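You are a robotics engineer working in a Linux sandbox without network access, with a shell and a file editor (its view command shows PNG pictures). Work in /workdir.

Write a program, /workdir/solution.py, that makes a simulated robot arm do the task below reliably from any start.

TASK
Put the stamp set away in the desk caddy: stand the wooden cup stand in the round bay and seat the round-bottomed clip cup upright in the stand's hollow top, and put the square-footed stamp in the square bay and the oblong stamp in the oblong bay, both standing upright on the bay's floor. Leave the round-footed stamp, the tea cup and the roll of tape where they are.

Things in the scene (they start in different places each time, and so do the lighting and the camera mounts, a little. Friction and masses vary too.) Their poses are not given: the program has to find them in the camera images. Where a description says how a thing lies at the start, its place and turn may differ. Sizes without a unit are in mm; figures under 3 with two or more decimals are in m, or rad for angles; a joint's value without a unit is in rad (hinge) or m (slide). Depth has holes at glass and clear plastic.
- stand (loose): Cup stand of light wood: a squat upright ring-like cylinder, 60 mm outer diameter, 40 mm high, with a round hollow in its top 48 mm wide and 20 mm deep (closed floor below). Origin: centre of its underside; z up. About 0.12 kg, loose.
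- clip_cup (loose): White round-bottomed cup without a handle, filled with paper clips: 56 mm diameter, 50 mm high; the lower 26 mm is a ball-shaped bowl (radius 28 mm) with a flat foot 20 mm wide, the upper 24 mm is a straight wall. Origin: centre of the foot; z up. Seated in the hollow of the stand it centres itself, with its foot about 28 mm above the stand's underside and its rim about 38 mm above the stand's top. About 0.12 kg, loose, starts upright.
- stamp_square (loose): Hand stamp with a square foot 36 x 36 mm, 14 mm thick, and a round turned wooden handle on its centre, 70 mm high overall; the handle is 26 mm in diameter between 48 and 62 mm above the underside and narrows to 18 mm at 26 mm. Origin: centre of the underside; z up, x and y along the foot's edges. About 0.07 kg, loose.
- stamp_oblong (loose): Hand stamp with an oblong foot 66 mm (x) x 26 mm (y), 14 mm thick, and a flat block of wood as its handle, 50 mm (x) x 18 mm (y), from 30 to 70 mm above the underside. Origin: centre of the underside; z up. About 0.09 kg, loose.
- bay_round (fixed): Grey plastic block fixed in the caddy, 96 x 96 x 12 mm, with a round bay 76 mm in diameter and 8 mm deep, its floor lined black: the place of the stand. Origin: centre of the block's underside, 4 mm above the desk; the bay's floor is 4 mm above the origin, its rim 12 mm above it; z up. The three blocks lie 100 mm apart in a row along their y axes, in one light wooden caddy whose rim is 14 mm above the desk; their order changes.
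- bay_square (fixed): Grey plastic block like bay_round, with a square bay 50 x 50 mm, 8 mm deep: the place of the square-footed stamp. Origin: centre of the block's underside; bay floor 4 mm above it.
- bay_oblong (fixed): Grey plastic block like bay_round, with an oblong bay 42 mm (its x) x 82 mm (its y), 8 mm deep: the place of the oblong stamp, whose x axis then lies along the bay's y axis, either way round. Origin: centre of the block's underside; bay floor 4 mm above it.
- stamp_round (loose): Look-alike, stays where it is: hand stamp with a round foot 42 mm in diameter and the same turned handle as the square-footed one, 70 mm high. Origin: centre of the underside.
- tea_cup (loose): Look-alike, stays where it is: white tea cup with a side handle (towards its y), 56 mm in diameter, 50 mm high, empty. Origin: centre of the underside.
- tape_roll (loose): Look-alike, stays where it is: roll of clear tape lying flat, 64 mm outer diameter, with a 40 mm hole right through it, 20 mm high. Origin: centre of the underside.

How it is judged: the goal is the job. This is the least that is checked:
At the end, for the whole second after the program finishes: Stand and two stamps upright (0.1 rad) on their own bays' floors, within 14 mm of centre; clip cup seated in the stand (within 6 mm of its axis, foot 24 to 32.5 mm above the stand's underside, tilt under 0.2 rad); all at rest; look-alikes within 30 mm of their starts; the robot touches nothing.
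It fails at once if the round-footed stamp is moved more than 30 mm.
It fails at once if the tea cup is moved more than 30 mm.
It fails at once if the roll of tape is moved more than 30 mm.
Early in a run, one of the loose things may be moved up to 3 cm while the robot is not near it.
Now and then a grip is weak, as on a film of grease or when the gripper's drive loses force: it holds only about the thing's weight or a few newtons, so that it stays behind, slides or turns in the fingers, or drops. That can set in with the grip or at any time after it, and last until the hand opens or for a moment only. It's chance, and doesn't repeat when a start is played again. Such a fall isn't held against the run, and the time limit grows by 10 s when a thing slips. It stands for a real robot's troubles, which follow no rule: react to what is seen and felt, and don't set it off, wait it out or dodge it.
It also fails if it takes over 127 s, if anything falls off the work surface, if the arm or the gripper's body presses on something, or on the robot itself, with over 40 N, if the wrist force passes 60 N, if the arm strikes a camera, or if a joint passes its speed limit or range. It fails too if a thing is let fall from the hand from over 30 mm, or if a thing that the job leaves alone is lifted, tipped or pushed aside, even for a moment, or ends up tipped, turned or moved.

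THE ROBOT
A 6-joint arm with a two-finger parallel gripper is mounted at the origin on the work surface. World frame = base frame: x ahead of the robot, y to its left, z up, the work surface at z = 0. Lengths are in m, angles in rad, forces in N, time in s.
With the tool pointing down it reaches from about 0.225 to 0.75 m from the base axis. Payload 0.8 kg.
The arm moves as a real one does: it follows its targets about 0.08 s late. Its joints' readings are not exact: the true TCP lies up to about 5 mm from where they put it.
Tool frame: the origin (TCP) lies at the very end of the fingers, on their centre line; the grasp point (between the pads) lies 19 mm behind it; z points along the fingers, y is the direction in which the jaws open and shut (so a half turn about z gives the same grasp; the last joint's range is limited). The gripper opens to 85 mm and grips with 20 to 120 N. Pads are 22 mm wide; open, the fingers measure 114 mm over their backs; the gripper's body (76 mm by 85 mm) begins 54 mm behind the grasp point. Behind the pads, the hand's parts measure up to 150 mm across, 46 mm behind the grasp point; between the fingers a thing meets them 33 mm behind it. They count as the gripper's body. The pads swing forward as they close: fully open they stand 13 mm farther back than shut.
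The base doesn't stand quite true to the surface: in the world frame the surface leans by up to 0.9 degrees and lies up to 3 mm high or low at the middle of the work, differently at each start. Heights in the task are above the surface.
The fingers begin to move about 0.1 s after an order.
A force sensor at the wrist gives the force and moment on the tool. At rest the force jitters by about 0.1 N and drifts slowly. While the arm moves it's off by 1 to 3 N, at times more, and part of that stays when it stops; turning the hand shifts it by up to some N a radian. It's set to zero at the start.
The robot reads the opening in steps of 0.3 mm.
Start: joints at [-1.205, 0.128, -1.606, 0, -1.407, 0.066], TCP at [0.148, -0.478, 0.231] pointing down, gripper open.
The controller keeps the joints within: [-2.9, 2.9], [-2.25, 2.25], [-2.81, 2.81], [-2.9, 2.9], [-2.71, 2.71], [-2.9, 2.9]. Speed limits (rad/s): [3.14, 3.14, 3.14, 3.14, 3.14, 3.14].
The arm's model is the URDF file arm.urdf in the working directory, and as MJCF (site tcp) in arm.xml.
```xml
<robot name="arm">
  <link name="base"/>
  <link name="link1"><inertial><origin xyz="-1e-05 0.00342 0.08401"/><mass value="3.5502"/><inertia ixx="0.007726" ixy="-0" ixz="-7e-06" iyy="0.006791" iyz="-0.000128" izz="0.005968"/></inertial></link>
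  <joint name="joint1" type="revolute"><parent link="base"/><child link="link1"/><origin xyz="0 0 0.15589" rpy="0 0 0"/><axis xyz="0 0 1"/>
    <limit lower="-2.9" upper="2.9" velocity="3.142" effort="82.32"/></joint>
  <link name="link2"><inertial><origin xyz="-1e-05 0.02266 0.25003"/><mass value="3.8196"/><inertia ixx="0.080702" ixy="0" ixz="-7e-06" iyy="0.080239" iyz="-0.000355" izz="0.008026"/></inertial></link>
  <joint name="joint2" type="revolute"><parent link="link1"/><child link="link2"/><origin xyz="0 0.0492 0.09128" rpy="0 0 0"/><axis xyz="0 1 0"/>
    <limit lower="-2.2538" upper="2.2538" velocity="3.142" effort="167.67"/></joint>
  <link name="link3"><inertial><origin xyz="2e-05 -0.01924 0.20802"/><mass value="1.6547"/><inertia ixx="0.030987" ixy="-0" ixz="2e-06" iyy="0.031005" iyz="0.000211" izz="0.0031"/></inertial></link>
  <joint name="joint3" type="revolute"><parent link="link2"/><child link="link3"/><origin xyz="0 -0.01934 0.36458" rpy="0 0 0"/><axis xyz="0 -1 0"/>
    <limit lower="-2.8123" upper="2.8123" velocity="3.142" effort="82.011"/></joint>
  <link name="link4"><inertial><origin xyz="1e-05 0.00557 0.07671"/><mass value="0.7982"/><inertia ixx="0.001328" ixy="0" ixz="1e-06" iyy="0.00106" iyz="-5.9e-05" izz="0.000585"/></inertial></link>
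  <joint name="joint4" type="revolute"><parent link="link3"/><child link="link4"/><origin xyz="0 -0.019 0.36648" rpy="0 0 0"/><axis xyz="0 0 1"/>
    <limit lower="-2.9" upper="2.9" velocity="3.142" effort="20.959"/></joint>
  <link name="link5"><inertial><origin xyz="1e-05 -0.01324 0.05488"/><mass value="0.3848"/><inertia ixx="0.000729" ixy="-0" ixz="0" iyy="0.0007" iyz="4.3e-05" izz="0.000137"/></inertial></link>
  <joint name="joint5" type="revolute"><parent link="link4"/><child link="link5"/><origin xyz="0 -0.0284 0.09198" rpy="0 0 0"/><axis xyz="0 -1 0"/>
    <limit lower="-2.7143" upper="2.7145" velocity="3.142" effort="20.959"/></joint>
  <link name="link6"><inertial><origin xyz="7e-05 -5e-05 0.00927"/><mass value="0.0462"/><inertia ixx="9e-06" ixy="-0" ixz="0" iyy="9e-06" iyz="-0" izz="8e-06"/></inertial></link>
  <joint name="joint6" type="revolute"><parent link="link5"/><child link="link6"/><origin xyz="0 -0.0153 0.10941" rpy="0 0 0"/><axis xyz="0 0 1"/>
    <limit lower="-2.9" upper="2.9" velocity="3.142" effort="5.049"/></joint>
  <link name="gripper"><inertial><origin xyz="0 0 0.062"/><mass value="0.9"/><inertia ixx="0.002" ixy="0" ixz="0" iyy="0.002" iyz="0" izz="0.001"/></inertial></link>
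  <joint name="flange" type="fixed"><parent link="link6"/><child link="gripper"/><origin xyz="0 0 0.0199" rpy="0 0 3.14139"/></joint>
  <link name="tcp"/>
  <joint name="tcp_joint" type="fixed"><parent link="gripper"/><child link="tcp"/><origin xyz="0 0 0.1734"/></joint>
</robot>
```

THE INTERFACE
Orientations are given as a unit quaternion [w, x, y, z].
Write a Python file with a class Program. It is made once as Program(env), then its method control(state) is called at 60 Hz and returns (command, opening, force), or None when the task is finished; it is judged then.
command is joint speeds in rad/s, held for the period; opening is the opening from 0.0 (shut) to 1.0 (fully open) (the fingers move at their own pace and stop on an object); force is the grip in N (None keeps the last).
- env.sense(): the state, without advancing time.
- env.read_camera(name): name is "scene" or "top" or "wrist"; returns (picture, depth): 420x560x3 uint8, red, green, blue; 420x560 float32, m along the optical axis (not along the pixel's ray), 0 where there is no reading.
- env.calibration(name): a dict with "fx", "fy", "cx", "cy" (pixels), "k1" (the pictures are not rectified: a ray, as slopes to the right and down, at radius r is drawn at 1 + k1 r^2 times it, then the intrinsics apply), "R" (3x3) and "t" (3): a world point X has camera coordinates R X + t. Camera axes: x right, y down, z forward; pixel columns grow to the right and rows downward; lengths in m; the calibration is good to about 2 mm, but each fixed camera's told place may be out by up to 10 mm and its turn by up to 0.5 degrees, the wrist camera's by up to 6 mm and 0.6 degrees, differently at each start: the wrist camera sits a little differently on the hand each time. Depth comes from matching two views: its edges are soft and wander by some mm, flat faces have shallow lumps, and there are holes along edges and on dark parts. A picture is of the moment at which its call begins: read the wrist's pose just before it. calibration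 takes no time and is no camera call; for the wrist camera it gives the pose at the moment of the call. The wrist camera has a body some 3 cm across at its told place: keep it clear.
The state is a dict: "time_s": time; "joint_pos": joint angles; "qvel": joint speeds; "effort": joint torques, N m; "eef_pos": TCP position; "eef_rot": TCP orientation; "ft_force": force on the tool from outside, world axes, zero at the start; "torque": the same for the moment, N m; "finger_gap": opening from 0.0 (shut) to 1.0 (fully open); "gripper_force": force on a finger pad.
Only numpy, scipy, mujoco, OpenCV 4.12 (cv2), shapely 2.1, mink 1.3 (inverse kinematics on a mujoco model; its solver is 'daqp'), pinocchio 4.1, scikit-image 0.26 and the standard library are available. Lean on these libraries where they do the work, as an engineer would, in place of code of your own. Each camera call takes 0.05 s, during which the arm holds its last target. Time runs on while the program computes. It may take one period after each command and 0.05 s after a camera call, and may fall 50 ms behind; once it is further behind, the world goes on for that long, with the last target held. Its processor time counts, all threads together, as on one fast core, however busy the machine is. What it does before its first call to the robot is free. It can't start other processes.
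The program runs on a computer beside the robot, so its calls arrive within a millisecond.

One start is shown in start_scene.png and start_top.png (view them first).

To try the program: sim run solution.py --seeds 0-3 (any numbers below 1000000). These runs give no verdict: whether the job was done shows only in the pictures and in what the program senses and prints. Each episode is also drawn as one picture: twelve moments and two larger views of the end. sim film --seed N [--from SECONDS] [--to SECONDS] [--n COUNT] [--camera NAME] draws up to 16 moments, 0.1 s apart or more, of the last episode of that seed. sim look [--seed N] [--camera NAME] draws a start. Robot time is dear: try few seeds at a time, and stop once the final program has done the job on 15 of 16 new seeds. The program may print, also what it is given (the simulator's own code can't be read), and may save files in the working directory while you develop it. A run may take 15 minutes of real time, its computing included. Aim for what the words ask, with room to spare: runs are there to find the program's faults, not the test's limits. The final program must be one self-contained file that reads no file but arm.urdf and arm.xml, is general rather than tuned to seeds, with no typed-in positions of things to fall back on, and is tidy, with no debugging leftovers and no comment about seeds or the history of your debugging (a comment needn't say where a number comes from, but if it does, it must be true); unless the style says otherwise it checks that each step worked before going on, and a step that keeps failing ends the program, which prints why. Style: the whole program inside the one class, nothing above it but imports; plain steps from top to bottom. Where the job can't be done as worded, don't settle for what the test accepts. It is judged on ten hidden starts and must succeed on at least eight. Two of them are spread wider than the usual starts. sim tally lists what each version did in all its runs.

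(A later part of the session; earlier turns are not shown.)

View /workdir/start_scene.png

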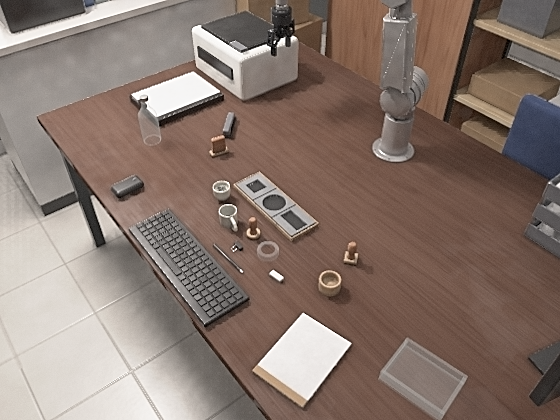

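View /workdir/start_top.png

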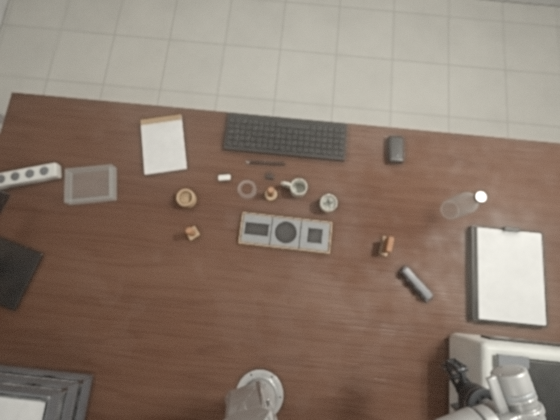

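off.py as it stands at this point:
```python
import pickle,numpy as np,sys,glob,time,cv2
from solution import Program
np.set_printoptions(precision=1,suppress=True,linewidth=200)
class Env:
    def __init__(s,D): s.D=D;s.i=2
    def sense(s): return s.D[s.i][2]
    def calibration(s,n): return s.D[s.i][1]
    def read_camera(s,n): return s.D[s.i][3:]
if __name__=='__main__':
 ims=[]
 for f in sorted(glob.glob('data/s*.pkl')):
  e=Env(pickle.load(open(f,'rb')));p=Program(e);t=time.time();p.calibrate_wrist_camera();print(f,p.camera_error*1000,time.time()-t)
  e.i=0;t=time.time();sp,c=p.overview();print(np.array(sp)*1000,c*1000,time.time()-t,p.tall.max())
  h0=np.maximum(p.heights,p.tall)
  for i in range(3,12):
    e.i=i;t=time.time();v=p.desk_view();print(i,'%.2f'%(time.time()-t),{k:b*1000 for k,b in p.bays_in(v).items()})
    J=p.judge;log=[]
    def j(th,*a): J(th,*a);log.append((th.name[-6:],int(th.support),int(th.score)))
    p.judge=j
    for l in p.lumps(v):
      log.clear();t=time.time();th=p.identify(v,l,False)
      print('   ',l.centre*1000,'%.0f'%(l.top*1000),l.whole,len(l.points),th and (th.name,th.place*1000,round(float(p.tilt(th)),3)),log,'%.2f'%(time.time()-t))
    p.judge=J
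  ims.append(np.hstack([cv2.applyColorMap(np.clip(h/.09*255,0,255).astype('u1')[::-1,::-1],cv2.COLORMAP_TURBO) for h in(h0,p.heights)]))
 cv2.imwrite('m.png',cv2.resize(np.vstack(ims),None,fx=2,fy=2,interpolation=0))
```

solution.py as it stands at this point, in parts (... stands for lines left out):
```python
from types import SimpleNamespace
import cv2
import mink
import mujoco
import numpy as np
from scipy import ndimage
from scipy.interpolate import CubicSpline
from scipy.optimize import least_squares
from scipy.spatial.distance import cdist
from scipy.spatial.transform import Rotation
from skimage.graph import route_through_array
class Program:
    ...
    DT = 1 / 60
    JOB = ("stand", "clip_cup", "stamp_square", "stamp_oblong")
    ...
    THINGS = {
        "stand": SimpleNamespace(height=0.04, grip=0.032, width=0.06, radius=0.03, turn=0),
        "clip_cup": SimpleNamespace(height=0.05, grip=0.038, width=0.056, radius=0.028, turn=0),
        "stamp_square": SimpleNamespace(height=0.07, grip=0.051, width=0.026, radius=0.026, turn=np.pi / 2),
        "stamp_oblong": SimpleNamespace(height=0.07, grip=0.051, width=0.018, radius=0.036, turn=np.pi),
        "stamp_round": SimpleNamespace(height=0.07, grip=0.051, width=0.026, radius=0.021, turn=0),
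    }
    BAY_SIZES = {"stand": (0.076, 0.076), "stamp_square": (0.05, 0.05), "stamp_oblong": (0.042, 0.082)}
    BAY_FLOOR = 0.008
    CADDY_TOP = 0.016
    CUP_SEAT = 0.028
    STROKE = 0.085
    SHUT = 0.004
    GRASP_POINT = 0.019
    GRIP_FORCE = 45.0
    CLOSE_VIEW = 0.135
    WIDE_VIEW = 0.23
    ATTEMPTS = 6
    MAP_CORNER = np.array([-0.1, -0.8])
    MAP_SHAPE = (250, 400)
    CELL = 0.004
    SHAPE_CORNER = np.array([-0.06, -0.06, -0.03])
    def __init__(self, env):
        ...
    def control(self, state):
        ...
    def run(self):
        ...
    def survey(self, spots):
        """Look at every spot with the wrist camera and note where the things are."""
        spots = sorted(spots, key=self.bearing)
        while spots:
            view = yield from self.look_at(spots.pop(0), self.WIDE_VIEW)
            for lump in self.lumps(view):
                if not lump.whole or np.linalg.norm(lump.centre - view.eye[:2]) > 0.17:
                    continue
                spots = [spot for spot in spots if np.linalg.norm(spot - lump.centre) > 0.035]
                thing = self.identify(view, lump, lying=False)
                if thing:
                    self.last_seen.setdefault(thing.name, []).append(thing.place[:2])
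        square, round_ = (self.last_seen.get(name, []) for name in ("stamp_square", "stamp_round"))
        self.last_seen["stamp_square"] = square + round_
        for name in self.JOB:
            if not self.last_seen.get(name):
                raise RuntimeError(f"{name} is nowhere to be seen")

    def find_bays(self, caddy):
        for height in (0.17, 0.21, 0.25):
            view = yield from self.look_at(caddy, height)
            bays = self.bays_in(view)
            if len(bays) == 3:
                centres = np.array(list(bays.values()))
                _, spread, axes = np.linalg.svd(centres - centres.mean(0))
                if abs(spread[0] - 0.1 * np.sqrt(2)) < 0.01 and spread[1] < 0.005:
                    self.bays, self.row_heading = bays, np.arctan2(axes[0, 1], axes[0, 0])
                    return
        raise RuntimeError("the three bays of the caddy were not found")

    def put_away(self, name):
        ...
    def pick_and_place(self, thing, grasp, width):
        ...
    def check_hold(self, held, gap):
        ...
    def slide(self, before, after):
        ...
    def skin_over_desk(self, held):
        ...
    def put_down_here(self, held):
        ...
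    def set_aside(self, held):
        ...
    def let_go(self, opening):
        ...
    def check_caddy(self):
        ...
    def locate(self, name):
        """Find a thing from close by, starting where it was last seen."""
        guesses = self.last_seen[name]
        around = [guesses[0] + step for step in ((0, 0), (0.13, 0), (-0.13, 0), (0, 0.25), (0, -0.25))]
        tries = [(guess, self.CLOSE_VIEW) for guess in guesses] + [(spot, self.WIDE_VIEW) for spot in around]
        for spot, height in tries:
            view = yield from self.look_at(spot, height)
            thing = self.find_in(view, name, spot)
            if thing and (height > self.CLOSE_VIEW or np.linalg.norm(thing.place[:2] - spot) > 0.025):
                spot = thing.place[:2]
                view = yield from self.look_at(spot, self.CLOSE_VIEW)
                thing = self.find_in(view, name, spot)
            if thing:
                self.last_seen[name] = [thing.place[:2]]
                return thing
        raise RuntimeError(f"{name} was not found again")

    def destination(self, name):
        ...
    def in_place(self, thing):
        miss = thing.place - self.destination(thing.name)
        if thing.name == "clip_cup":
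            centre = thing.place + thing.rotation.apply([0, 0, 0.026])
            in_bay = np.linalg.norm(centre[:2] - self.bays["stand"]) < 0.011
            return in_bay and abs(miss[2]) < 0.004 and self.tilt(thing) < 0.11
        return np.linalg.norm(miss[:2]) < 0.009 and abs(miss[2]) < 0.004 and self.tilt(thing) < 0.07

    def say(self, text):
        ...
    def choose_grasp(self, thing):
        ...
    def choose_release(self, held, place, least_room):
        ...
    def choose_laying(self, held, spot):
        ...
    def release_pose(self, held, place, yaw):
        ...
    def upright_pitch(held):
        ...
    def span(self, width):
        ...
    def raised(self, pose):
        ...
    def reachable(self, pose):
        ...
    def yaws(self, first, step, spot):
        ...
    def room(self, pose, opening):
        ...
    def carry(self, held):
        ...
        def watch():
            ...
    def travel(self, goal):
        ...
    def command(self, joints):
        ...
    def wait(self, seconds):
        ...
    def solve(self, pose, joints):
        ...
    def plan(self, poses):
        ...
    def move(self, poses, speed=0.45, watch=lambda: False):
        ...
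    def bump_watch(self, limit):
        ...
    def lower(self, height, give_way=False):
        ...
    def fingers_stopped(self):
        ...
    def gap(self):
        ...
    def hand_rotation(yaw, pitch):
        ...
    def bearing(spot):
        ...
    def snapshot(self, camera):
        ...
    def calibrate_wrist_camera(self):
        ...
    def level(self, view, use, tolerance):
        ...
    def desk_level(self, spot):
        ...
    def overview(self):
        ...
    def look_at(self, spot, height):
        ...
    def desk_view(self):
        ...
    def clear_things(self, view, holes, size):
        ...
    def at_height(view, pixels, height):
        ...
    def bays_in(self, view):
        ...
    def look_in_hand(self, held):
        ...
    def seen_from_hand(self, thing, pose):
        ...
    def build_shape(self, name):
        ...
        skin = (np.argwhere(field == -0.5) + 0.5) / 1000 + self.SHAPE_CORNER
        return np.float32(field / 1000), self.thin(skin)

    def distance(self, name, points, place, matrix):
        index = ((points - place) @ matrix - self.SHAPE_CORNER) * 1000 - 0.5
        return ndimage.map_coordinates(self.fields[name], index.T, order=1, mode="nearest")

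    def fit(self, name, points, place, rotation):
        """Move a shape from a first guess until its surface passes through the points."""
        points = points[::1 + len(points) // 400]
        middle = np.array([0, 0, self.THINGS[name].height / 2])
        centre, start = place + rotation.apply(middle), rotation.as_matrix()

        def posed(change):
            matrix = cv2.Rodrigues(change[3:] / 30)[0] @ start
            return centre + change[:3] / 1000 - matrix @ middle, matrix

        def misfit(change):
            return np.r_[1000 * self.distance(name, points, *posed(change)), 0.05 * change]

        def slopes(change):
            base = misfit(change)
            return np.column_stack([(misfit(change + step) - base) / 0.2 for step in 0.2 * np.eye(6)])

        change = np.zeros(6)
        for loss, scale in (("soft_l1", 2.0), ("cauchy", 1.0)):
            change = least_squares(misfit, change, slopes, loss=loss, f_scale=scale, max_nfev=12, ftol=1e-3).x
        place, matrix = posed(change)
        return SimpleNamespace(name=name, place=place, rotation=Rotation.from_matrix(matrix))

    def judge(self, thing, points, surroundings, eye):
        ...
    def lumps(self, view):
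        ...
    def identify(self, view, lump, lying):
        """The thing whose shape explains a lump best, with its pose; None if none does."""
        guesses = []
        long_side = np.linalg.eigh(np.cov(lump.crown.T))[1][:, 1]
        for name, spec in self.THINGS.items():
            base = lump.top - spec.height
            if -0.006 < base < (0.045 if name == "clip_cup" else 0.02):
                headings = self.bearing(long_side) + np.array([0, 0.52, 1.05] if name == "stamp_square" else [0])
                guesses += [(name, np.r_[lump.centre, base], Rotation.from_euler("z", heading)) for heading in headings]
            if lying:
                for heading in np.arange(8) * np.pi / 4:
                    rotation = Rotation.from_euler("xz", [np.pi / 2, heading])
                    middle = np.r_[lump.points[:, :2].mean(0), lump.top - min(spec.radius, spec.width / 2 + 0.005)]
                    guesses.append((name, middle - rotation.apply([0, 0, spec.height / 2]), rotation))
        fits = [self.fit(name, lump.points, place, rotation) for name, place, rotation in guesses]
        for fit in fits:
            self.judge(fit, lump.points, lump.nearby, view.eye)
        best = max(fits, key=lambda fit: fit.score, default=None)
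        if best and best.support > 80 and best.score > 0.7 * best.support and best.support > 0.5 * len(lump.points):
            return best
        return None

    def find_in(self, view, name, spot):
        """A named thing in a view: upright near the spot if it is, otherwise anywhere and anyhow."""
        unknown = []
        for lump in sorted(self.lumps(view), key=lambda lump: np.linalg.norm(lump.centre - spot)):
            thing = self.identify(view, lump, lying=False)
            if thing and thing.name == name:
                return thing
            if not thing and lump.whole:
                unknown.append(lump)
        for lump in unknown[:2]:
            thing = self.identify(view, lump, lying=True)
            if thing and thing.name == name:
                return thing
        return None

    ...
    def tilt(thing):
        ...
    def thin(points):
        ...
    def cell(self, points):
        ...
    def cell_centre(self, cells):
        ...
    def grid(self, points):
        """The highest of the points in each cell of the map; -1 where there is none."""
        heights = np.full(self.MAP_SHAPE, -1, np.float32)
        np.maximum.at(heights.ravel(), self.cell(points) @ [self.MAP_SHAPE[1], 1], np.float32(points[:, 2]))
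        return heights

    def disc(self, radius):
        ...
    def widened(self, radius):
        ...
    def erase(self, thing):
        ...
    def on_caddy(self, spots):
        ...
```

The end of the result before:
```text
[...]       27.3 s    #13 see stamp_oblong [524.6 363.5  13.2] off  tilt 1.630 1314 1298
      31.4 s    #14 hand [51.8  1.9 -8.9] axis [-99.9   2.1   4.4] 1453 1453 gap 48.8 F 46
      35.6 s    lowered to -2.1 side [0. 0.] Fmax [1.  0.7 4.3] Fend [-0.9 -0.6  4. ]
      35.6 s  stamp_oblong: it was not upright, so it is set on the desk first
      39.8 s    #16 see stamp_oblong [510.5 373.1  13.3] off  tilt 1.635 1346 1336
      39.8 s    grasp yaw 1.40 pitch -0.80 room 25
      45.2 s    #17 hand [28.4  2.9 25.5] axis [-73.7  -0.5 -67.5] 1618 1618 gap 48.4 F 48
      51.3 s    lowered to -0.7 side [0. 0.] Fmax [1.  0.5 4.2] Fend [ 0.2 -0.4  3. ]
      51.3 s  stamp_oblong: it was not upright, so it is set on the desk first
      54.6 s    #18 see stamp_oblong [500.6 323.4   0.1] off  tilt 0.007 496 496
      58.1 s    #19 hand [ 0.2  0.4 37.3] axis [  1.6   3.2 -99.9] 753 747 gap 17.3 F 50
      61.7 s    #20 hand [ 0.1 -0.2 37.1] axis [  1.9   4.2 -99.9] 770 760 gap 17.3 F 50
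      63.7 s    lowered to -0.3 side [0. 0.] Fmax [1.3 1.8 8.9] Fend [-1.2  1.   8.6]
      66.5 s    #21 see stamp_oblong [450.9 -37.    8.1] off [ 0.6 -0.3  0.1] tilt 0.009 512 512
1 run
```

```bash
cd /workdir; sim film --seed 31 --from 65 --to 70 --n 8 --camera wrist; cat > rp3.py <<'E'
import pickle,numpy as np,sys,time
from solution import Program
from off import Env
np.set_printoptions(precision=1,suppress=True,linewidth=250)
L,S,H,ce=pickle.load(open('data/r_0a3258.pkl','rb'));e=Env(S);p=Program(e);p.camera_error=ce
p.bays={'stamp_oblong':np.array([.4785,-.1575]),'stand':np.array([.4805,.0423]),'stamp_square':np.array([.4795,-.0581])};p.row_heading=1.561
J=p.judge;log=[]
def j(th,*a): J(th,*a);log.append((th.name[-6:],int(th.support),int(th.score),round(float(p.tilt(th)),2)))
p.judge=j
for k in range(len(S)-6,len(S)-3):
    e.i=k;v=p.desk_view();print(k,v.eye*1e3)
    for l in p.lumps(v):
        log.clear();th=p.identify(v,l,True);print('  ',l.centre*1e3,round(l.top*1e3),l.whole,len(l.points),th and th.name,sorted(log,key=lambda a:-a[2])[:3],max([x for x in log if x[0]=='oblong'],key=lambda a:a[2]))
E
python rp3.py
```

```text
picture: /workdir/pics/part_0_31.png
19 [717.2 -92.9 373.4]
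   [482.6 -58.2] 78 True 735 stamp_square [('square', 653, 651, 0.04), ('square', 651, 649, 0.04), ('square', 651, 649, 0.04)] ('oblong', 473, -501, 0.04)
   [481.5  36.5] 84 False 1527 clip_cup [('ip_cup', 908, 908, 0.03), ('oblong', 730, 584, 1.6), ('oblong', 735, 459, 1.62)] ('oblong', 730, 584, 1.6)
   [568.2 -98.4] 71 True 1283 stamp_oblong [('oblong', 1007, 1001, 0.01), ('oblong', 642, 432, 3.01), ('ip_cup', 618, 376, 1.64)] ('oblong', 1007, 1001, 0.01)
   [ 592.6 -343. ] 35 False 541 clip_cup [('ip_cup', 366, 302, 0.77), ('ip_cup', 298, 278, 1.35), ('ip_cup', 332, 234, 1.76)] ('oblong', 260, -1228, 1.58)
   [ 697.5 -167.4] 49 True 745 None [('square', 163, -947, 1.29), ('stand', 266, -970, 1.66), ('_round', 164, -1004, 1.39)] ('oblong', 365, -2115, 1.52)
20 [ 584.6 -100.6  278.4]
   [481.9 -60.4] 79 True 762 stamp_square [('square', 730, 730, 0.03), ('square', 726, 726, 0.03), ('square', 726, 726, 0.03)] ('oblong', 473, -645, 0.01)
   [490.8  45.8] 85 False 1731 None [('oblong', 850, 568, 1.63), ('ip_cup', 854, 518, 0.05), ('ip_cup', 534, 390, 1.3)] ('oblong', 850, 568, 1.63)
   [566.6 -98.2] 71 True 669 None [('_round', 341, 117, 1.69), ('square', 338, 44, 1.69), ('oblong', 440, 44, 0.09)] ('oblong', 440, 44, 0.09)
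21 [457.3 -94.3 373. ]
   [482.3  38.6] 85 True 1939 clip_cup [('ip_cup', 1305, 1061, 0.03), ('ip_cup', 668, 650, 1.56), ('ip_cup', 739, 645, 1.61)] ('oblong', 696, 414, 1.52)
   [478.9 -61.4] 79 True 449 stamp_square [('square', 410, 410, 0.0), ('square', 409, 409, 0.01), ('square', 410, 408, 0.0)] ('oblong', 327, -281, 0.05)
```

View /workdir/pics/part_0_31.png

```bash
cd /workdir; sed -i 's/range(len(S)-6,len(S)-3)/range(len(S)-10,len(S)-4)/; s/th=p.identify(v,l,True);/th=p.identify(v,l,False);/; s/,max(\[x for x in log if.*/)/' rp3.py; python rp3.py
```

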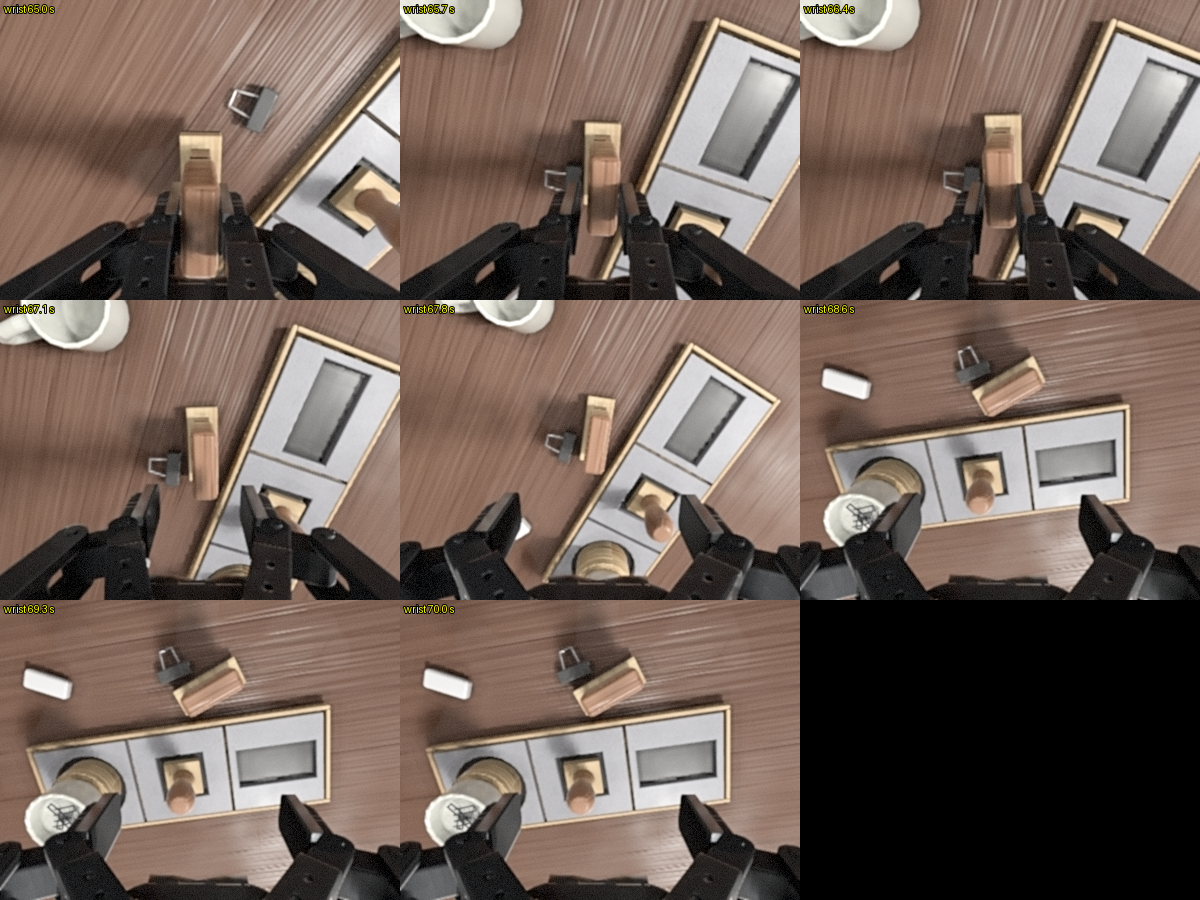

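```text
15 [610.9 304.1 197.9]
   [563.6 302.9] 39 False 190 None [('stand', 139, -2427, 0.18)]
16 [ 591.7 -161.   207.8]
   [478.8 -73.5] 23 False 113 None []
   [ 576.9 -121.3] 51 False 247 None [('stand', 127, -1345, 0.22), ('ip_cup', 113, -1597, 0.42)]
   [ 677.7 -156.6] 51 False 925 None [('ip_cup', 749, -303, 0.08), ('stand', 619, -1301, 0.07)]
17 [587.2 -93.9 277.6]
   [481.5 -60.4] 79 True 744 stamp_square [('square', 723, 723, 0.03), ('square', 721, 721, 0.03), ('square', 720, 720, 0.03)]
   [492.1  46.2] 85 False 1596 None [('ip_cup', 766, 678, 0.05), ('oblong', 565, -523, 0.1), ('square', 371, -1217, 0.78)]
   [566.9 -98.3] 71 True 710 None [('oblong', 466, 28, 0.08), ('square', 217, -225, 0.18), ('square', 214, -234, 0.18)]
18 [587.  -93.4 373.2]
   [484.9  40.4] 85 False 1810 clip_cup [('ip_cup', 1060, 876, 0.03), ('square', 424, -810, 0.99), ('square', 420, -832, 0.98)]
   [481.3 -60.3] 79 True 563 stamp_square [('square', 516, 510, 0.03), ('square', 515, 507, 0.03), ('square', 510, 466, 0.04)]
   [566.8 -98.7] 71 True 652 None [('oblong', 421, 59, 0.08), ('square', 175, -627, 0.36), ('square', 176, -628, 0.36)]
19 [717.2 -92.9 373.4]
   [482.6 -58.2] 78 True 735 stamp_square [('square', 653, 651, 0.04), ('square', 651, 649, 0.04), ('square', 648, 646, 0.04)]
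   [481.5  36.5] 84 False 1527 clip_cup [('ip_cup', 908, 908, 0.03), ('oblong', 565, 281, 0.08), ('square', 400, -366, 0.21)]
   [568.2 -98.4] 71 True 1283 stamp_oblong [('oblong', 1007, 1001, 0.01), ('square', 315, -51, 0.08), ('square', 317, -103, 0.09)]
   [ 592.6 -343. ] 35 False 541 None [('stand', 256, -470, 0.65)]
   [ 697.5 -167.4] 49 True 745 None [('ip_cup', 503, -1221, 0.01), ('stand', 548, -1560, 0.02)]
20 [ 584.6 -100.6  278.4]
   [481.9 -60.4] 79 True 762 stamp_square [('square', 726, 726, 0.03), ('square', 726, 726, 0.03), ('square', 725, 713, 0.04)]
   [490.8  45.8] 85 False 1731 None [('ip_cup', 854, 518, 0.05), ('oblong', 532, -544, 0.05), ('square', 406, -1272, 0.87)]
   [566.6 -98.2] 71 True 669 None [('oblong', 440, 44, 0.09), ('square', 194, -688, 0.36), ('square', 199, -705, 0.37)]
```

```bash
cd /workdir; python - <<'E'
exec(open('ed.py').read())
rep('''    def fit(self, name, points, place, rotation):
        """Move a shape from a first guess until its surface passes through the points."""
''','''    def fit(self, name, points, place, rotation, rough=True):
        """Move a shape from a first guess until its surface passes through the points.

        Only a rough guess is drawn towards distant points, which may be clutter.
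        """
''')
rep('''(("soft_l1", 2.0), ("cauchy", 1.0)):''','''[("soft_l1", 2.0)] * rough + [("cauchy", 1.0)]:''')
between("        guesses = []\n        long_side","    def find_in",'''        long_side = np.linalg.eigh(np.cov(lump.crown.T))[1][:, 1]
        fits = []
        for name, spec in self.THINGS.items():
            base = lump.top - spec.height
            if -0.006 < base < (0.045 if name == "clip_cup" else 0.02):
                for heading in self.bearing(long_side) + np.array([0, 0.52, 1.05] if name == "stamp_square" else [0]):
                    guess = np.r_[lump.centre, base], Rotation.from_euler("z", heading)
                    fits += [self.fit(name, lump.points, *guess, rough) for rough in (False, True)]
            if lying:
                middle = np.r_[lump.points[:, :2].mean(0), lump.top - min(spec.radius, spec.width / 2 + 0.005)]
                for heading in np.arange(8) * np.pi / 4:
                    rotation = Rotation.from_euler("xz", [np.pi / 2, heading])
                    fits.append(self.fit(name, lump.points, middle - rotation.apply([0, 0, spec.height / 2]), rotation))
        for fit in fits:
            self.judge(fit, lump.points, lump.nearby, view.eye)
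        best = max(fits, key=lambda fit: fit.score, default=None)
        if best and best.support > max(80, 0.5 * len(lump.points)):
            return best if best.score > (0.85 if lying else 0.7) * best.support else None
        return None

''')
rep('''                spot = thing.place[:2]
                view = yield from self.look_at(spot, self.CLOSE_VIEW)
                thing = self.find_in(view, name, spot)
''','''                view = yield from self.look_at(thing.place[:2], self.CLOSE_VIEW)
                closer = self.find_in(view, name, thing.place[:2])
                # The square and the round foot look too alike to be told apart from afar alone.
                thing = closer if closer or name == "stamp_square" else thing
''')
rep("np.linalg.norm(miss[:2]) < 0.009","np.linalg.norm(miss[:2]) < 0.0115")
save()
E
python rp3.py; OMP_NUM_THREADS=1 python off.py | grep "stamp_\(square\|round\)', array" | sed 's/(.ip_cup[^)]*), //; s/(.oblong[^)]*), //g' | cut -c1-330
```

```text
15 [610.9 304.1 197.9]
   [563.6 302.9] 39 False 190 None [('stand', 139, -2427, 0.18), ('stand', 138, -2428, 0.18)]
16 [ 591.7 -161.   207.8]
   [478.8 -73.5] 23 False 113 None []
   [ 576.9 -121.3] 51 False 247 None [('stand', 127, -1345, 0.22), ('stand', 165, -1521, 0.1), ('ip_cup', 113, -1597, 0.42)]
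   [ 677.7 -156.6] 51 False 925 None [('ip_cup', 749, -303, 0.08), ('ip_cup', 688, -326, 0.07), ('stand', 619, -1301, 0.07)]
17 [587.2 -93.9 277.6]
   [481.5 -60.4] 79 True 744 stamp_square [('square', 723, 723, 0.03), ('square', 722, 722, 0.02), ('square', 721, 721, 0.03)]
   [492.1  46.2] 85 False 1596 clip_cup [('ip_cup', 908, 908, 0.04), ('ip_cup', 766, 678, 0.05), ('square', 338, -176, 0.31)]
   [566.9 -98.3] 71 True 710 stamp_oblong [('oblong', 580, 580, 0.02), ('oblong', 466, 28, 0.08), ('square', 213, -51, 0.08)]
18 [587.  -93.4 373.2]
   [484.9  40.4] 85 False 1810 clip_cup [('ip_cup', 1056, 892, 0.03), ('ip_cup', 1060, 876, 0.03), ('square', 323, -263, 0.26)]
   [481.3 -60.3] 79 True 563 stamp_square [('square', 516, 510, 0.03), ('square', 516, 510, 0.03), ('square', 515, 507, 0.03)]
   [566.8 -98.7] 71 True 652 stamp_oblong [('oblong', 504, 504, 0.03), ('oblong', 421, 59, 0.08), ('square', 193, -75, 0.15)]
19 [717.2 -92.9 373.4]
   [482.6 -58.2] 78 True 735 stamp_square [('square', 653, 651, 0.04), ('square', 653, 651, 0.04), ('square', 651, 649, 0.04)]
   [481.5  36.5] 84 False 1527 clip_cup [('ip_cup', 919, 919, 0.03), ('ip_cup', 908, 908, 0.03), ('oblong', 565, 281, 0.08)]
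   [568.2 -98.4] 71 True 1283 stamp_oblong [('oblong', 1008, 1002, 0.01), ('oblong', 1007, 1001, 0.01), ('square', 380, 210, 0.04)]
   [ 592.6 -343. ] 35 False 541 None [('stand', 256, -470, 0.65), ('stand', 274, -606, 0.18)]
   [ 697.5 -167.4] 49 True 745 None [('ip_cup', 503, -1221, 0.01), ('ip_cup', 509, -1231, 0.02), ('stand', 549, -1557, 0.02)]
20 [ 584.6 -100.6  278.4]
   [481.9 -60.4] 79 True 762 stamp_square [('square', 726, 726, 0.03), ('square', 726, 726, 0.03), ('square', 726, 726, 0.03)]
   [490.8  45.8] 85 False 1731 clip_cup [('ip_cup', 995, 995, 0.04), ('ip_cup', 854, 518, 0.05), ('_round', 456, -300, 0.36)]
   [566.6 -98.2] 71 True 669 stamp_oblong [('oblong', 544, 544, 0.02), ('oblong', 440, 44, 0.09), ('square', 203, 21, 0.03)]
    [631.5 155.9] 71 True 816 ('stamp_square', array([629.7, 159.5,   0.2]), 0.009) [('ip_cup', 386, -516), ('square', 726, 724), ('square', 726, 724), ('square', 726, 720), ('square', 726, 720), ('square', 727, 705), ('square', 726, 720), ('_round', 653, 577), ('_round', 655, 573)] 0.61
    [661.1   9.5] 72 True 423 ('stamp_round', array([659.4,  11.3,   0.3]), 0.044) [('ip_cup', 218, -1152), ('square', 352, 290), ('square', 352, 290), ('square', 373, 331), ('square', 373, 331), ('square', 376, 326), ('square', 372, 326), ('_round', 384, 384), ('_round', 387, 387)] 0.52
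    [629.7 161.8] 71 True 789 ('stamp_square', array([629.7, 158.8,  -0. ]), 0.025) [('ip_cup', 410, -644), ('square', 614, 514), ('square', 713, 713), ('square', 712, 712), ('square', 715, 715), ('square', 713, 713), ('square', 714, 714), ('_round', 648, 608), ('_round', 648, 608)] 0.70
    [631.1 159.3] 71 True 526 ('stamp_square', array([630.4, 157.3,   0.2]), 0.021) [('ip_cup', 283, -1297), ('square', 505, 505), ('square', 505, 505), ('square', 505, 505), ('square', 505, 505), ('square', 506, 506), ('square', 506, 506), ('_round', 471, 429), ('_round', 471, 429)] 0.65
    [631.6 151.2] 68 False 961 ('stamp_square', array([629.9, 159.1,   0.1]), 0.019) [('ip_cup', 270, -1206), ('square', 919, 919), ('square', 922, 922), ('square', 883, 881), ('square', 923, 923), ('square', 923, 923), ('square', 923, 923), ('_round', 807, 805), ('_round', 807, 801)] 0.55
    [662.3   9.8] 71 True 438 ('stamp_round', array([659.6,  11.3,   0.4]), 0.042) [('ip_cup', 239, -1223), ('square', 398, 376), ('square', 404, 380), ('square', 403, 383), ('square', 404, 378), ('square', 411, 369), ('square', 411, 369), ('_round', 416, 416), ('_round', 417, 417)] 0.68
    [598.9 252. ] 71 True 470 ('stamp_square', array([597.9, 251. ,  -0.1]), 0.029) [('ip_cup', 208, -1272), ('square', 427, 427), ('square', 426, 426), ('square', 426, 426), ('square', 426, 426), ('square', 424, 424), ('square', 424, 424), ('_round', 374, 300), ('_round', 376, 288)] 0.56
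    [624.3 329.5] 71 True 480 ('stamp_round', array([624.6, 331.1,   0.2]), 0.018) [('ip_cup', 255, -1189), ('square', 430, 400), ('square', 430, 406), ('square', 435, 411), ('square', 435, 415), ('square', 408, 380), ('square', 415, 391), ('_round', 451, 451), ('_round', 450, 450)] 0.60
    [601.8 248.8] 71 True 647 ('stamp_square', array([600.1, 250.7,   0. ]), 0.001) [('ip_cup', 357, -1033), ('square', 612, 612), ('square', 612, 612), ('square', 611, 611), ('square', 612, 612), ('square', 612, 612), ('square', 612, 612), ('_round', 571, 513), ('_round', 572, 514)] 0.65
    [626.5 325.6] 71 False 1035 ('stamp_round', array([625.1, 328.9,   0.1]), 0.014) [('ip_cup', 607, -511), ('square', 944, 922), ('square', 946, 922), ('square', 914, 870), ('square', 940, 916), ('square', 923, 889), ('square', 924, 884), ('_round', 989, 989), ('_round', 989, 989)] 0.71
    [ 586.7 -291.1] 71 True 521 ('stamp_square', array([ 588.8, -289.4,   -0. ]), 0.022) [('ip_cup', 259, -1303), ('square', 407, 287), ('square', 463, 463), ('square', 461, 461), ('square', 463, 463), ('square', 461, 461), ('square', 463, 463), ('_round', 413, 363), ('_round', 410, 368)] 0.55
    [ 618.3 -138.1] 71 True 934 ('stamp_round', array([ 619.9, -133.4,   -0. ]), 0.016) [('ip_cup', 489, -539), ('square', 825, 777), ('square', 822, 774), ('square', 813, 765), ('square', 818, 768), ('square', 809, 733), ('square', 813, 743), ('_round', 828, 828), ('_round', 828, 828)] 0.49
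    [ 617.5 -131.4] 71 True 761 ('stamp_round', array([ 617.8, -133.4,   -0. ]), 0.02) [('ip_cup', 296, -1206), ('square', 663, 609), ('square', 663, 609), ('square', 653, 597), ('square', 654, 598), ('square', 636, 562), ('square', 637, 567), ('_round', 671, 669), ('_round', 672, 670)] 0.52
    [ 618.3 -131.6] 71 True 1013 ('stamp_round', array([ 618.4, -134.2,   -0.1]), 0.021) [('ip_cup', 347, -1375), ('square', 879, 809), ('square', 879, 813), ('square', 881, 851), ('square', 878, 846), ('square', 859, 829), ('square', 859, 821), ('_round', 918, 918), ('_round', 920, 920)] 0.52
    [ 587.1 -288.6] 71 True 734 ('stamp_square', array([ 586.8, -290.5,   -0.1]), 0.019) [('ip_cup', 297, -1407), ('square', 705, 705), ('square', 705, 705), ('square', 703, 703), ('square', 704, 704), ('square', 655, 619), ('square', 705, 705), ('_round', 657, 543), ('_round', 657, 543)] 0.69
    [ 618.  -137.5] 71 True 724 ('stamp_round', array([ 619.1, -134.4,   -0. ]), 0.002) [('ip_cup', 345, -1159), ('square', 661, 627), ('square', 660, 626), ('square', 659, 627), ('square', 658, 626), ('square', 649, 593), ('square', 646, 602), ('_round', 673, 673), ('_round', 674, 674)] 0.66
```

```bash
cd /workdir; python - <<'E'
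exec(open('ed.py').read())
rep('''                    guess = np.r_[lump.centre, base], Rotation.from_euler("z", heading)
                    fits += [self.fit(name, lump.points, *guess, rough) for rough in (False, True)]
''','''                    guess = np.r_[lump.centre, base], Rotation.from_euler("z", heading)
                    fits.append(self.fit(name, lump.points, *guess, rough=lying))
''')
between("        spots = sorted(spots, key=self.bearing)","    def find_bays",'''        things, waiting = [], sorted(spots, key=self.bearing)
        while waiting:
            view = yield from self.look_at(waiting.pop(0), self.WIDE_VIEW)
            for lump in self.lumps(view):
                if not lump.whole or np.linalg.norm(lump.centre - view.eye[:2]) > 0.17:
                    continue
                waiting = [spot for spot in waiting if np.linalg.norm(spot - lump.centre) > 0.035]
                if all(np.linalg.norm(thing.place[:2] - lump.centre) > 0.015 for thing in things):
                    things += filter(None, [self.identify(view, lump, lying=False)])
        unknown = [spot for spot in spots if all(np.linalg.norm(thing.place[:2] - spot) > 0.035 for thing in things)]
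        for name in self.JOB:
            alike = (name, "stamp_round") if name == "stamp_square" else (name,)
            self.last_seen[name] = [thing.place[:2] for kind in alike for thing in things if thing.name == kind] + unknown
            if not self.last_seen[name]:
                raise RuntimeError(f"{name} is nowhere to be seen")

''')
rep('''np.float32(points[:, 2]))
        return heights''','''np.float32(points[:, 2]))
        # Points beyond the map have gathered in its outermost cells.
        heights[[0, -1]] = heights[:, [0, -1]] = -1
        return heights''')
rep("was not found again","was not found")
save()
E
OMP_NUM_THREADS=1 python off.py | grep " True " | sed 's/\[(.*)\] //' | awk '{$1=$1};1' | cut -c1-130 | head -50; python -c "
import pickle,numpy as np,glob
for f in glob.glob('data/r_*'):
    H=pickle.load(open(f,'rb'))[2];print(H[160:215,20:90].max())"; cat solution.py | sed -n 1,330p; awk 'length>120' solution.py
```

```text
[ 554.7 -203.4] 72 True 712 ('stamp_oblong', array([ 553.2, -200.7, 0.1]), 0.018) 0.39
[ 601.8 -333.8] 49 True 464 None 0.15
[ 554. -202.7] 71 True 1635 ('stamp_oblong', array([ 551.4, -204.2, 0.1]), 0.028) 0.24
[631.5 155.9] 71 True 816 ('stamp_square', array([629.7, 159.5, 0.2]), 0.009) 0.35
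[661.1 9.5] 72 True 423 ('stamp_round', array([659.4, 11.5, 0.3]), 0.045) 0.31
[532.7 228.1] 48 True 1273 ('clip_cup', array([531.9, 226. , -0.2]), 0.015) 0.14
[604.5 348.2] 40 True 1359 ('stand', array([605.8, 348. , -0.1]), 0.011) 0.05
[629.7 161.8] 71 True 789 ('stamp_square', array([629.6, 158.8, -0. ]), 0.024) 0.43
[532.8 228.2] 49 True 1487 ('clip_cup', array([532.1, 227.2, -0.3]), 0.022) 0.13
[631.1 159.3] 71 True 526 ('stamp_square', array([630.4, 157.3, 0.2]), 0.021) 0.37
[662.3 9.8] 71 True 438 ('stamp_round', array([659.6, 11.2, 0.4]), 0.042) 0.31
[ 626.1 -137. ] 49 True 1563 ('clip_cup', array([ 626.5, -135.8, -0.5]), 0.019) 0.10
[ 643.4 -146.6] 71 True 989 ('stamp_oblong', array([ 642.4, -143.4, -0.1]), 0.006) 0.37
[572.1 59.2] 40 True 1407 ('stand', array([572.2, 61.4, -0.1]), 0.004) 0.05
[ 642.9 -141.6] 71 True 931 ('stamp_oblong', array([ 642.5, -144.9, -0.2]), 0.006) 0.41
[530.7 320.4] 48 True 763 None 0.11
[555.2 53.3] 40 True 1810 ('stand', array([553.3, 51.9, 0. ]), 0.01) 0.04
[598.9 252. ] 71 True 470 ('stamp_square', array([597.9, 251. , -0.1]), 0.029) 0.31
[624.3 329.5] 71 True 480 ('stamp_round', array([624.6, 331.1, 0.2]), 0.018) 0.28
[555.9 52.3] 40 True 1995 ('stand', array([554.5, 51.6, -0. ]), 0.006) 0.04
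[601.8 248.8] 71 True 647 ('stamp_square', array([600.1, 250.7, 0. ]), 0.001) 0.34
[ 643. -146.6] 71 True 726 ('stamp_oblong', array([ 642.2, -143.5, 0. ]), 0.012) 0.32
[552.7 50.9] 41 True 1954 ('stand', array([554.1, 51.3, 0. ]), 0.012) 0.06
[ 378.8 -450.5] 39 True 1949 None 0.07
[ 586.7 -291.1] 71 True 521 ('stamp_square', array([ 588.8, -289.4, -0. ]), 0.022) 0.25
[ 618.3 -138.1] 71 True 934 ('stamp_round', array([ 619.9, -133.4, -0. ]), 0.016) 0.30
[ 617.5 -131.4] 71 True 761 ('stamp_round', array([ 617.8, -133.4, -0. ]), 0.019) 0.24
[547.4 275.8] 40 True 1274 ('stand', array([547.1, 274.2, -0.1]), 0.013) 0.04
[548.9 273.1] 41 True 1629 ('stand', array([548.3, 275. , 0. ]), 0.003) 0.04
[ 618.3 -131.6] 71 True 1013 ('stamp_round', array([ 618.4, -134.2, -0.1]), 0.021) 0.31
[ 587.1 -288.6] 71 True 734 ('stamp_square', array([ 586.8, -290.5, -0.1]), 0.019) 0.37
[ 618. -137.5] 71 True 724 ('stamp_round', array([ 619.1, -134.3, 0. ]), 0.001) 0.36
0.19149306
0.18872806
0.191237
0.18958625
0.18872094
from types import SimpleNamespace

import cv2
import mink
import mujoco
import numpy as np
from scipy import ndimage
from scipy.interpolate import CubicSpline
from scipy.optimize import least_squares
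from scipy.spatial.distance import cdist
from scipy.spatial.transform import Rotation
from skimage.graph import route_through_array


class Program:
    """Puts the stand, the clip cup and two stamps away in the desk caddy.

    The top camera says where to look. The wrist camera finds the bays, tells the things apart
    by fitting their shapes to its depth, and measures how each thing sits in the hand.

    Places are (x, y, height above the desk). A hand pose is (x, y, height, yaw, pitch) of the
    TCP: at pitch 0 the tool points down, and pitch leans it about the jaws' axis.
    Steps that take time are generators, which yield one command a period.
    """

    DT = 1 / 60
    JOB = ("stand", "clip_cup", "stamp_square", "stamp_oblong")
    # grip: height of the grasp point on the thing; width: across the jaws there;
    # radius: of its outline from above; turn: after which it looks the same (0 if round).
    THINGS = {
        "stand": SimpleNamespace(height=0.04, grip=0.032, width=0.06, radius=0.03, turn=0),
        "clip_cup": SimpleNamespace(height=0.05, grip=0.038, width=0.056, radius=0.028, turn=0),
        "stamp_square": SimpleNamespace(height=0.07, grip=0.051, width=0.026, radius=0.026, turn=np.pi / 2),
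        "stamp_oblong": SimpleNamespace(height=0.07, grip=0.051, width=0.018, radius=0.036, turn=np.pi),
        "stamp_round": SimpleNamespace(height=0.07, grip=0.051, width=0.026, radius=0.021, turn=0),
    }
    BAY_SIZES = {"stand": (0.076, 0.076), "stamp_square": (0.05, 0.05), "stamp_oblong": (0.042, 0.082)}
    BAY_FLOOR = 0.008
    CADDY_TOP = 0.016
    CUP_SEAT = 0.028
    STROKE = 0.085
    SHUT = 0.004
    GRASP_POINT = 0.019
    GRIP_FORCE = 45.0
    CLOSE_VIEW = 0.135
    WIDE_VIEW = 0.23
    ATTEMPTS = 6
    MAP_CORNER = np.array([-0.1, -0.8])
    MAP_SHAPE = (250, 400)
    CELL = 0.004
    SHAPE_CORNER = np.array([-0.06, -0.06, -0.03])

    def __init__(self, env):
        self.env = env
        self.arm = mink.Configuration(mujoco.MjModel.from_xml_path("arm.xml"))
        self.tcp_task = mink.FrameTask("tcp", "site", position_cost=1.0, orientation_cost=0.3)
        self.fields, self.skins = {}, {}
        for name in self.THINGS:
            self.fields[name], self.skins[name] = self.build_shape(name)
        self.rays = {}
        self.camera_error = np.zeros(3)
        self.desk_planes = []
        self.heights = np.zeros(self.MAP_SHAPE, np.float32)
        self.tall = np.zeros(self.MAP_SHAPE, np.float32)
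        self.bays = {}
        self.row_heading = None
        self.last_seen = {}
        self.opening = self.STROKE
        self.state = env.sense()
        self.joints = np.array(self.state["joint_pos"])
        self.pose = np.r_[self.state["eef_pos"], self.joints[0] - self.joints[5], 0.0]
        self.steps = self.run()

    def control(self, state):
        self.state = state
        return next(self.steps, None)

    # ---------------------------------------------------------------- the job

    def run(self):
        try:
            self.calibrate_wrist_camera()
            spots, caddy = self.overview()
            yield from self.survey(spots)
            yield from self.find_bays(caddy)
            for name in self.JOB:
                yield from self.put_away(name)
            yield from self.check_caddy()
            self.say("everything is put away")
        except RuntimeError as reason:
            self.say(f"giving up: {reason}")

    def survey(self, spots):
        """Look at every spot with the wrist camera and note where the things are."""
        things, waiting = [], sorted(spots, key=self.bearing)
        while waiting:
            view = yield from self.look_at(waiting.pop(0), self.WIDE_VIEW)
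            for lump in self.lumps(view):
                if not lump.whole or np.linalg.norm(lump.centre - view.eye[:2]) > 0.17:
                    continue
                waiting = [spot for spot in waiting if np.linalg.norm(spot - lump.centre) > 0.035]
                if all(np.linalg.norm(thing.place[:2] - lump.centre) > 0.015 for thing in things):
                    things += filter(None, [self.identify(view, lump, lying=False)])
        unknown = [spot for spot in spots if all(np.linalg.norm(thing.place[:2] - spot) > 0.035 for thing in things)]
        for name in self.JOB:
            alike = (name, "stamp_round") if name == "stamp_square" else (name,)
            self.last_seen[name] = [thing.place[:2] for kind in alike for thing in things if thing.name == kind] + unknown
            if not self.last_seen[name]:
                raise RuntimeError(f"{name} is nowhere to be seen")

    def find_bays(self, caddy):
        for height in (0.17, 0.21, 0.25):
            view = yield from self.look_at(caddy, height)
            bays = self.bays_in(view)
            if len(bays) == 3:
                centres = np.array(list(bays.values()))
                _, spread, axes = np.linalg.svd(centres - centres.mean(0))
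                if abs(spread[0] - 0.1 * np.sqrt(2)) < 0.01 and spread[1] < 0.005:
                    self.bays, self.row_heading = bays, np.arctan2(axes[0, 1], axes[0, 0])
                    return
        raise RuntimeError("the three bays of the caddy were not found")

    def put_away(self, name):
        """Pick and place one thing until the camera shows it in its place."""
        for attempt in range(self.ATTEMPTS + 1):
            thing = yield from self.locate(name)
            if self.in_place(thing):
                if name == "stand":
                    self.bays["clip_cup"] = thing.place[:2]
                self.say(f"{name} is in its place")
                return
            if attempt == self.ATTEMPTS:
                raise RuntimeError(f"{name} is not in its place after {self.ATTEMPTS} attempts")
            if name == "clip_cup" and attempt and 0.02 < np.linalg.norm(thing.place[:2] - self.bays[name]) < 0.12:
                # The cup lies beside the stand and may have knocked it.
                yield from self.put_away("stand")
            self.erase(thing)
            grasp, width = self.choose_grasp(thing)
            trouble = yield from self.pick_and_place(thing, grasp, width)
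            if trouble:
                self.say(f"{name}: {trouble}")
            yield from self.let_go(self.span(width))

    def pick_and_place(self, thing, grasp, width):
        """One attempt, up to the opening of the hand. Returns what went wrong, if anything."""
        name = thing.name

        # Come down around the thing and grip it.
        self.opening = self.span(width)
        yield from self.travel(self.raised(grasp))
        if not (yield from self.move([grasp], speed=0.12, watch=self.bump_watch(8.0))):
            return "the hand met something on the way down"
        yield from self.wait(0.1)
        self.opening = 0.0
        yield from self.wait(0.15)
        yield from self.fingers_stopped()
        if abs(self.gap() - width) > 0.007:
            return "the fingers did not close on it"
        gap = self.gap()

        # Lift it and carry it over its place. Whenever the grip changes, stop and look at it.
        yield from self.move([grasp + [0, 0, 0.022, 0, 0]], speed=0.08)
        held, trouble = yield from self.check_hold(self.seen_from_hand(thing, grasp), gap)
        for _ in range(4):
            if trouble:
                return trouble
            if abs(self.pose[4]) > 0.25 or abs(self.upright_pitch(held)) > 0.25:
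                yield from self.set_aside(held)
                return "it was not upright, so it is set on the desk first"
            arrived = yield from self.carry(held)
            held, trouble = yield from self.check_hold(held, gap)
            if arrived and abs(self.upright_pitch(held)) <= 0.25:
                break
        else:
            if not trouble:
                yield from self.put_down_here(held)
            return trouble or "it cannot be carried to its place"

        # Set it down. If it is stopped too high, measure it in the hand again and repeat.
        for _ in range(3):
            if trouble:
                return trouble
            goal = self.release_pose(held, self.destination(name), self.pose[3])
            hover = goal + [0, 0, 0.026 if name == "clip_cup" else 0.018, 0, 0]
            yield from self.move([hover], speed=0.06)
            yield from self.lower(goal[2], give_way=name == "clip_cup")
            if self.pose[2] < goal[2] + 0.005:
                return None
            yield from self.move([hover], speed=0.06)
            held, trouble = yield from self.check_hold(held, gap)
        if not trouble:
            yield from self.put_down_here(held)
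        return trouble or "it does not go down into its place"

    def check_hold(self, held, gap):
        """Feel and see whether the thing is still well held; if it has slipped, put it down.

        Returns its pose in the hand and what went wrong, if anything.
        """
        self.last_seen[held.name] = [self.pose[:2]]
        yield from self.fingers_stopped()
        if self.gap() < self.SHUT:
            return held, "it dropped out of the hand"
        seen = self.look_in_hand(held)
        if seen and self.gap() > gap - 0.005:
            if self.slide(held, seen) < 0.012:
                return seen, None
            skin = self.skin_over_desk(seen)
            if np.ptp(self.heights[tuple(self.cell(skin).T)]) > 0.005:
                # Let go over an edge, it would topple: keep it if it still comes along.
                yield from self.move([self.pose + [0, 0, 0.008, 0, 0]], speed=0.08)
                yield from self.fingers_stopped()
                held, seen = seen, self.look_in_hand(seen)
                if seen and self.gap() > gap - 0.005 and self.slide(held, seen) < 0.003:
                    return seen, None
        if self.gap() > self.SHUT:
            yield from self.put_down_here(seen or held)
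        return held, "it slipped in the fingers"

    def slide(self, before, after):
        """How far the gripped part of a thing has moved in the hand."""
        grip = [0, 0, self.THINGS[before.name].grip]
        return np.linalg.norm(after.place + after.rotation.apply(grip) - before.place - before.rotation.apply(grip))

    def skin_over_desk(self, held):
        in_tool = held.place + held.rotation.apply(self.skins[held.name])
        return self.pose[:3] + self.hand_rotation(*self.pose[3:]).apply(in_tool)

    def put_down_here(self, held):
        """Bring a badly held thing down onto whatever is under it."""
        skin = self.skin_over_desk(held)
        drop = np.min(skin[:, 2] - self.heights[tuple(self.cell(skin).T)])
        lean = (self.hand_rotation(*self.pose[3:]) * held.rotation).apply([0, 0, 1])
        if drop < 0.004 and lean[2] > 0.7:
            # It has landed and been dragged askew: bring its top back over its foot.
            back = 0.9 * self.THINGS[held.name].height * lean[:2]
            yield from self.move([self.pose - np.r_[back, 0, 0, 0]], speed=0.06, watch=self.bump_watch(8.0))
        if drop > 0.002:
            yield from self.lower(self.pose[2] - drop)

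    def set_aside(self, held):
        """Set a toppled thing on the nearest free patch of desk: upright, or else with room around it."""
        free = self.widened(self.THINGS[held.name].radius + 0.025) == 0
        spots = self.cell_centre(10 * np.argwhere(free[::10, ::10]))
        spots = spots[np.abs(np.linalg.norm(spots, axis=1) - 0.5) < 0.17]
        for spot in spots[np.argsort(np.linalg.norm(spots - self.pose[:2], axis=1))[:30]]:
            # Leaning further than this, the camera or the wrist would meet the desk.
            if -1.3 < self.upright_pitch(held) < 0.95:
                goal = self.choose_release(held, np.r_[spot, 0], least_room=0.012)
            else:
                goal = self.choose_laying(held, spot)
            if goal is not None:
                yield from self.move([self.raised(self.pose)], speed=0.18)
                yield from self.travel(self.raised(goal))
                self.last_seen[held.name] = [spot]
                yield from self.move([goal + [0, 0, 0.012, 0, 0]], speed=0.12, watch=self.bump_watch(8.0))
                yield from self.lower(goal[2])
                return
        yield from self.put_down_here(held)

    def let_go(self, opening):
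        """Open the hand and draw it straight up. An empty hand stays shut until it is clear."""
        if self.gap() > self.SHUT:
            self.opening = opening
            yield from self.wait(0.45)
        yield from self.move([self.raised(self.pose)], speed=0.18)
        self.opening = self.STROKE
        yield from self.wait(max(0.0, 7 * (0.05 - self.gap())))

    def check_caddy(self):
        """Look over the whole caddy and put back whatever has been disturbed."""
        for _ in range(3):
            middle = np.mean([self.bays[name] for name in self.BAY_SIZES], axis=0)
            view = yield from self.look_at(middle, self.WIDE_VIEW)
            things = [self.identify(view, lump, lying=False) for lump in self.lumps(view)
                      if self.on_caddy(lump.centre[None])[0]]
            placed = [thing.name for thing in things if thing and self.in_place(thing)]
            # The cup hides the stand, but is only at its right height if the stand is in place.
            doubtful = [name for name in self.JOB[1:] if name not in placed]
            for name in doubtful:
                yield from self.put_away(name)
            if len(doubtful) < 2:
                return
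        raise RuntimeError("the things do not stay in the caddy")

    def locate(self, name):
        """Find a thing from close by, starting where it was last seen."""
        guesses = self.last_seen[name]
        around = [guesses[0] + step for step in ((0, 0), (0.13, 0), (-0.13, 0), (0, 0.25), (0, -0.25))]
        tries = [(guess, self.CLOSE_VIEW) for guess in guesses] + [(spot, self.WIDE_VIEW) for spot in around]
        for spot, height in tries:
            view = yield from self.look_at(spot, height)
            thing = self.find_in(view, name, spot)
            if thing and (height > self.CLOSE_VIEW or np.linalg.norm(thing.place[:2] - spot) > 0.025):
                view = yield from self.look_at(thing.place[:2], self.CLOSE_VIEW)
                closer = self.find_in(view, name, thing.place[:2])
                # The square and the round foot look too alike to be told apart from afar alone.
                thing = closer if closer or name == "stamp_square" else thing
            if thing:
                self.last_seen[name] = [thing.place[:2]]
                return thing
        raise RuntimeError(f"{name} was not found")

    def destination(self, name):
        return np.r_[self.bays[name], self.BAY_FLOOR + (self.CUP_SEAT if name == "clip_cup" else 0)]

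    def in_place(self, thing):
        miss = thing.place - self.destination(thing.name)
        if thing.name == "clip_cup":
            centre = thing.place + thing.rotation.apply([0, 0, 0.026])
            in_bay = np.linalg.norm(centre[:2] - self.bays["stand"]) < 0.011
            return in_bay and abs(miss[2]) < 0.004 and self.tilt(thing) < 0.11
        return np.linalg.norm(miss[:2]) < 0.0115 and abs(miss[2]) < 0.004 and self.tilt(thing) < 0.07

    def say(self, text):
        print(f"{self.state['time_s']:6.1f} s  {text}")

    # ---------------------------------------------------------------- grasps and routes

    def choose_grasp(self, thing):
        """The hand pose with the most room that grips the thing, and the width it will grip."""
        spec = self.THINGS[thing.name]
        axis, long_side = thing.rotation.apply([[0, 0, 1], [1, 0, 0]])
        point = thing.place + spec.grip * axis
        tilt = self.tilt(thing)
        if tilt > 0.25:
            # Lean the hand with the thing as far as there is room; the rest is made up on release.
            leans = (0.8, 0), (-0.8, np.pi), (0.5, 0), (0, 0), (0, np.pi)
            heading = np.arctan2(axis[1], axis[0])
            turns = [(yaw, np.clip(lean, -tilt, tilt)) for lean, half in leans
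            self.last_seen[name] = [thing.place[:2] for kind in alike for thing in things if thing.name == kind] + unknown
        return SimpleNamespace(name=thing.name, place=back.apply(thing.place - pose[:3]), rotation=back * thing.rotation)
        field = np.where(solid, 0.5 - ndimage.distance_transform_edt(solid), ndimage.distance_transform_edt(~solid) - 0.5)
```

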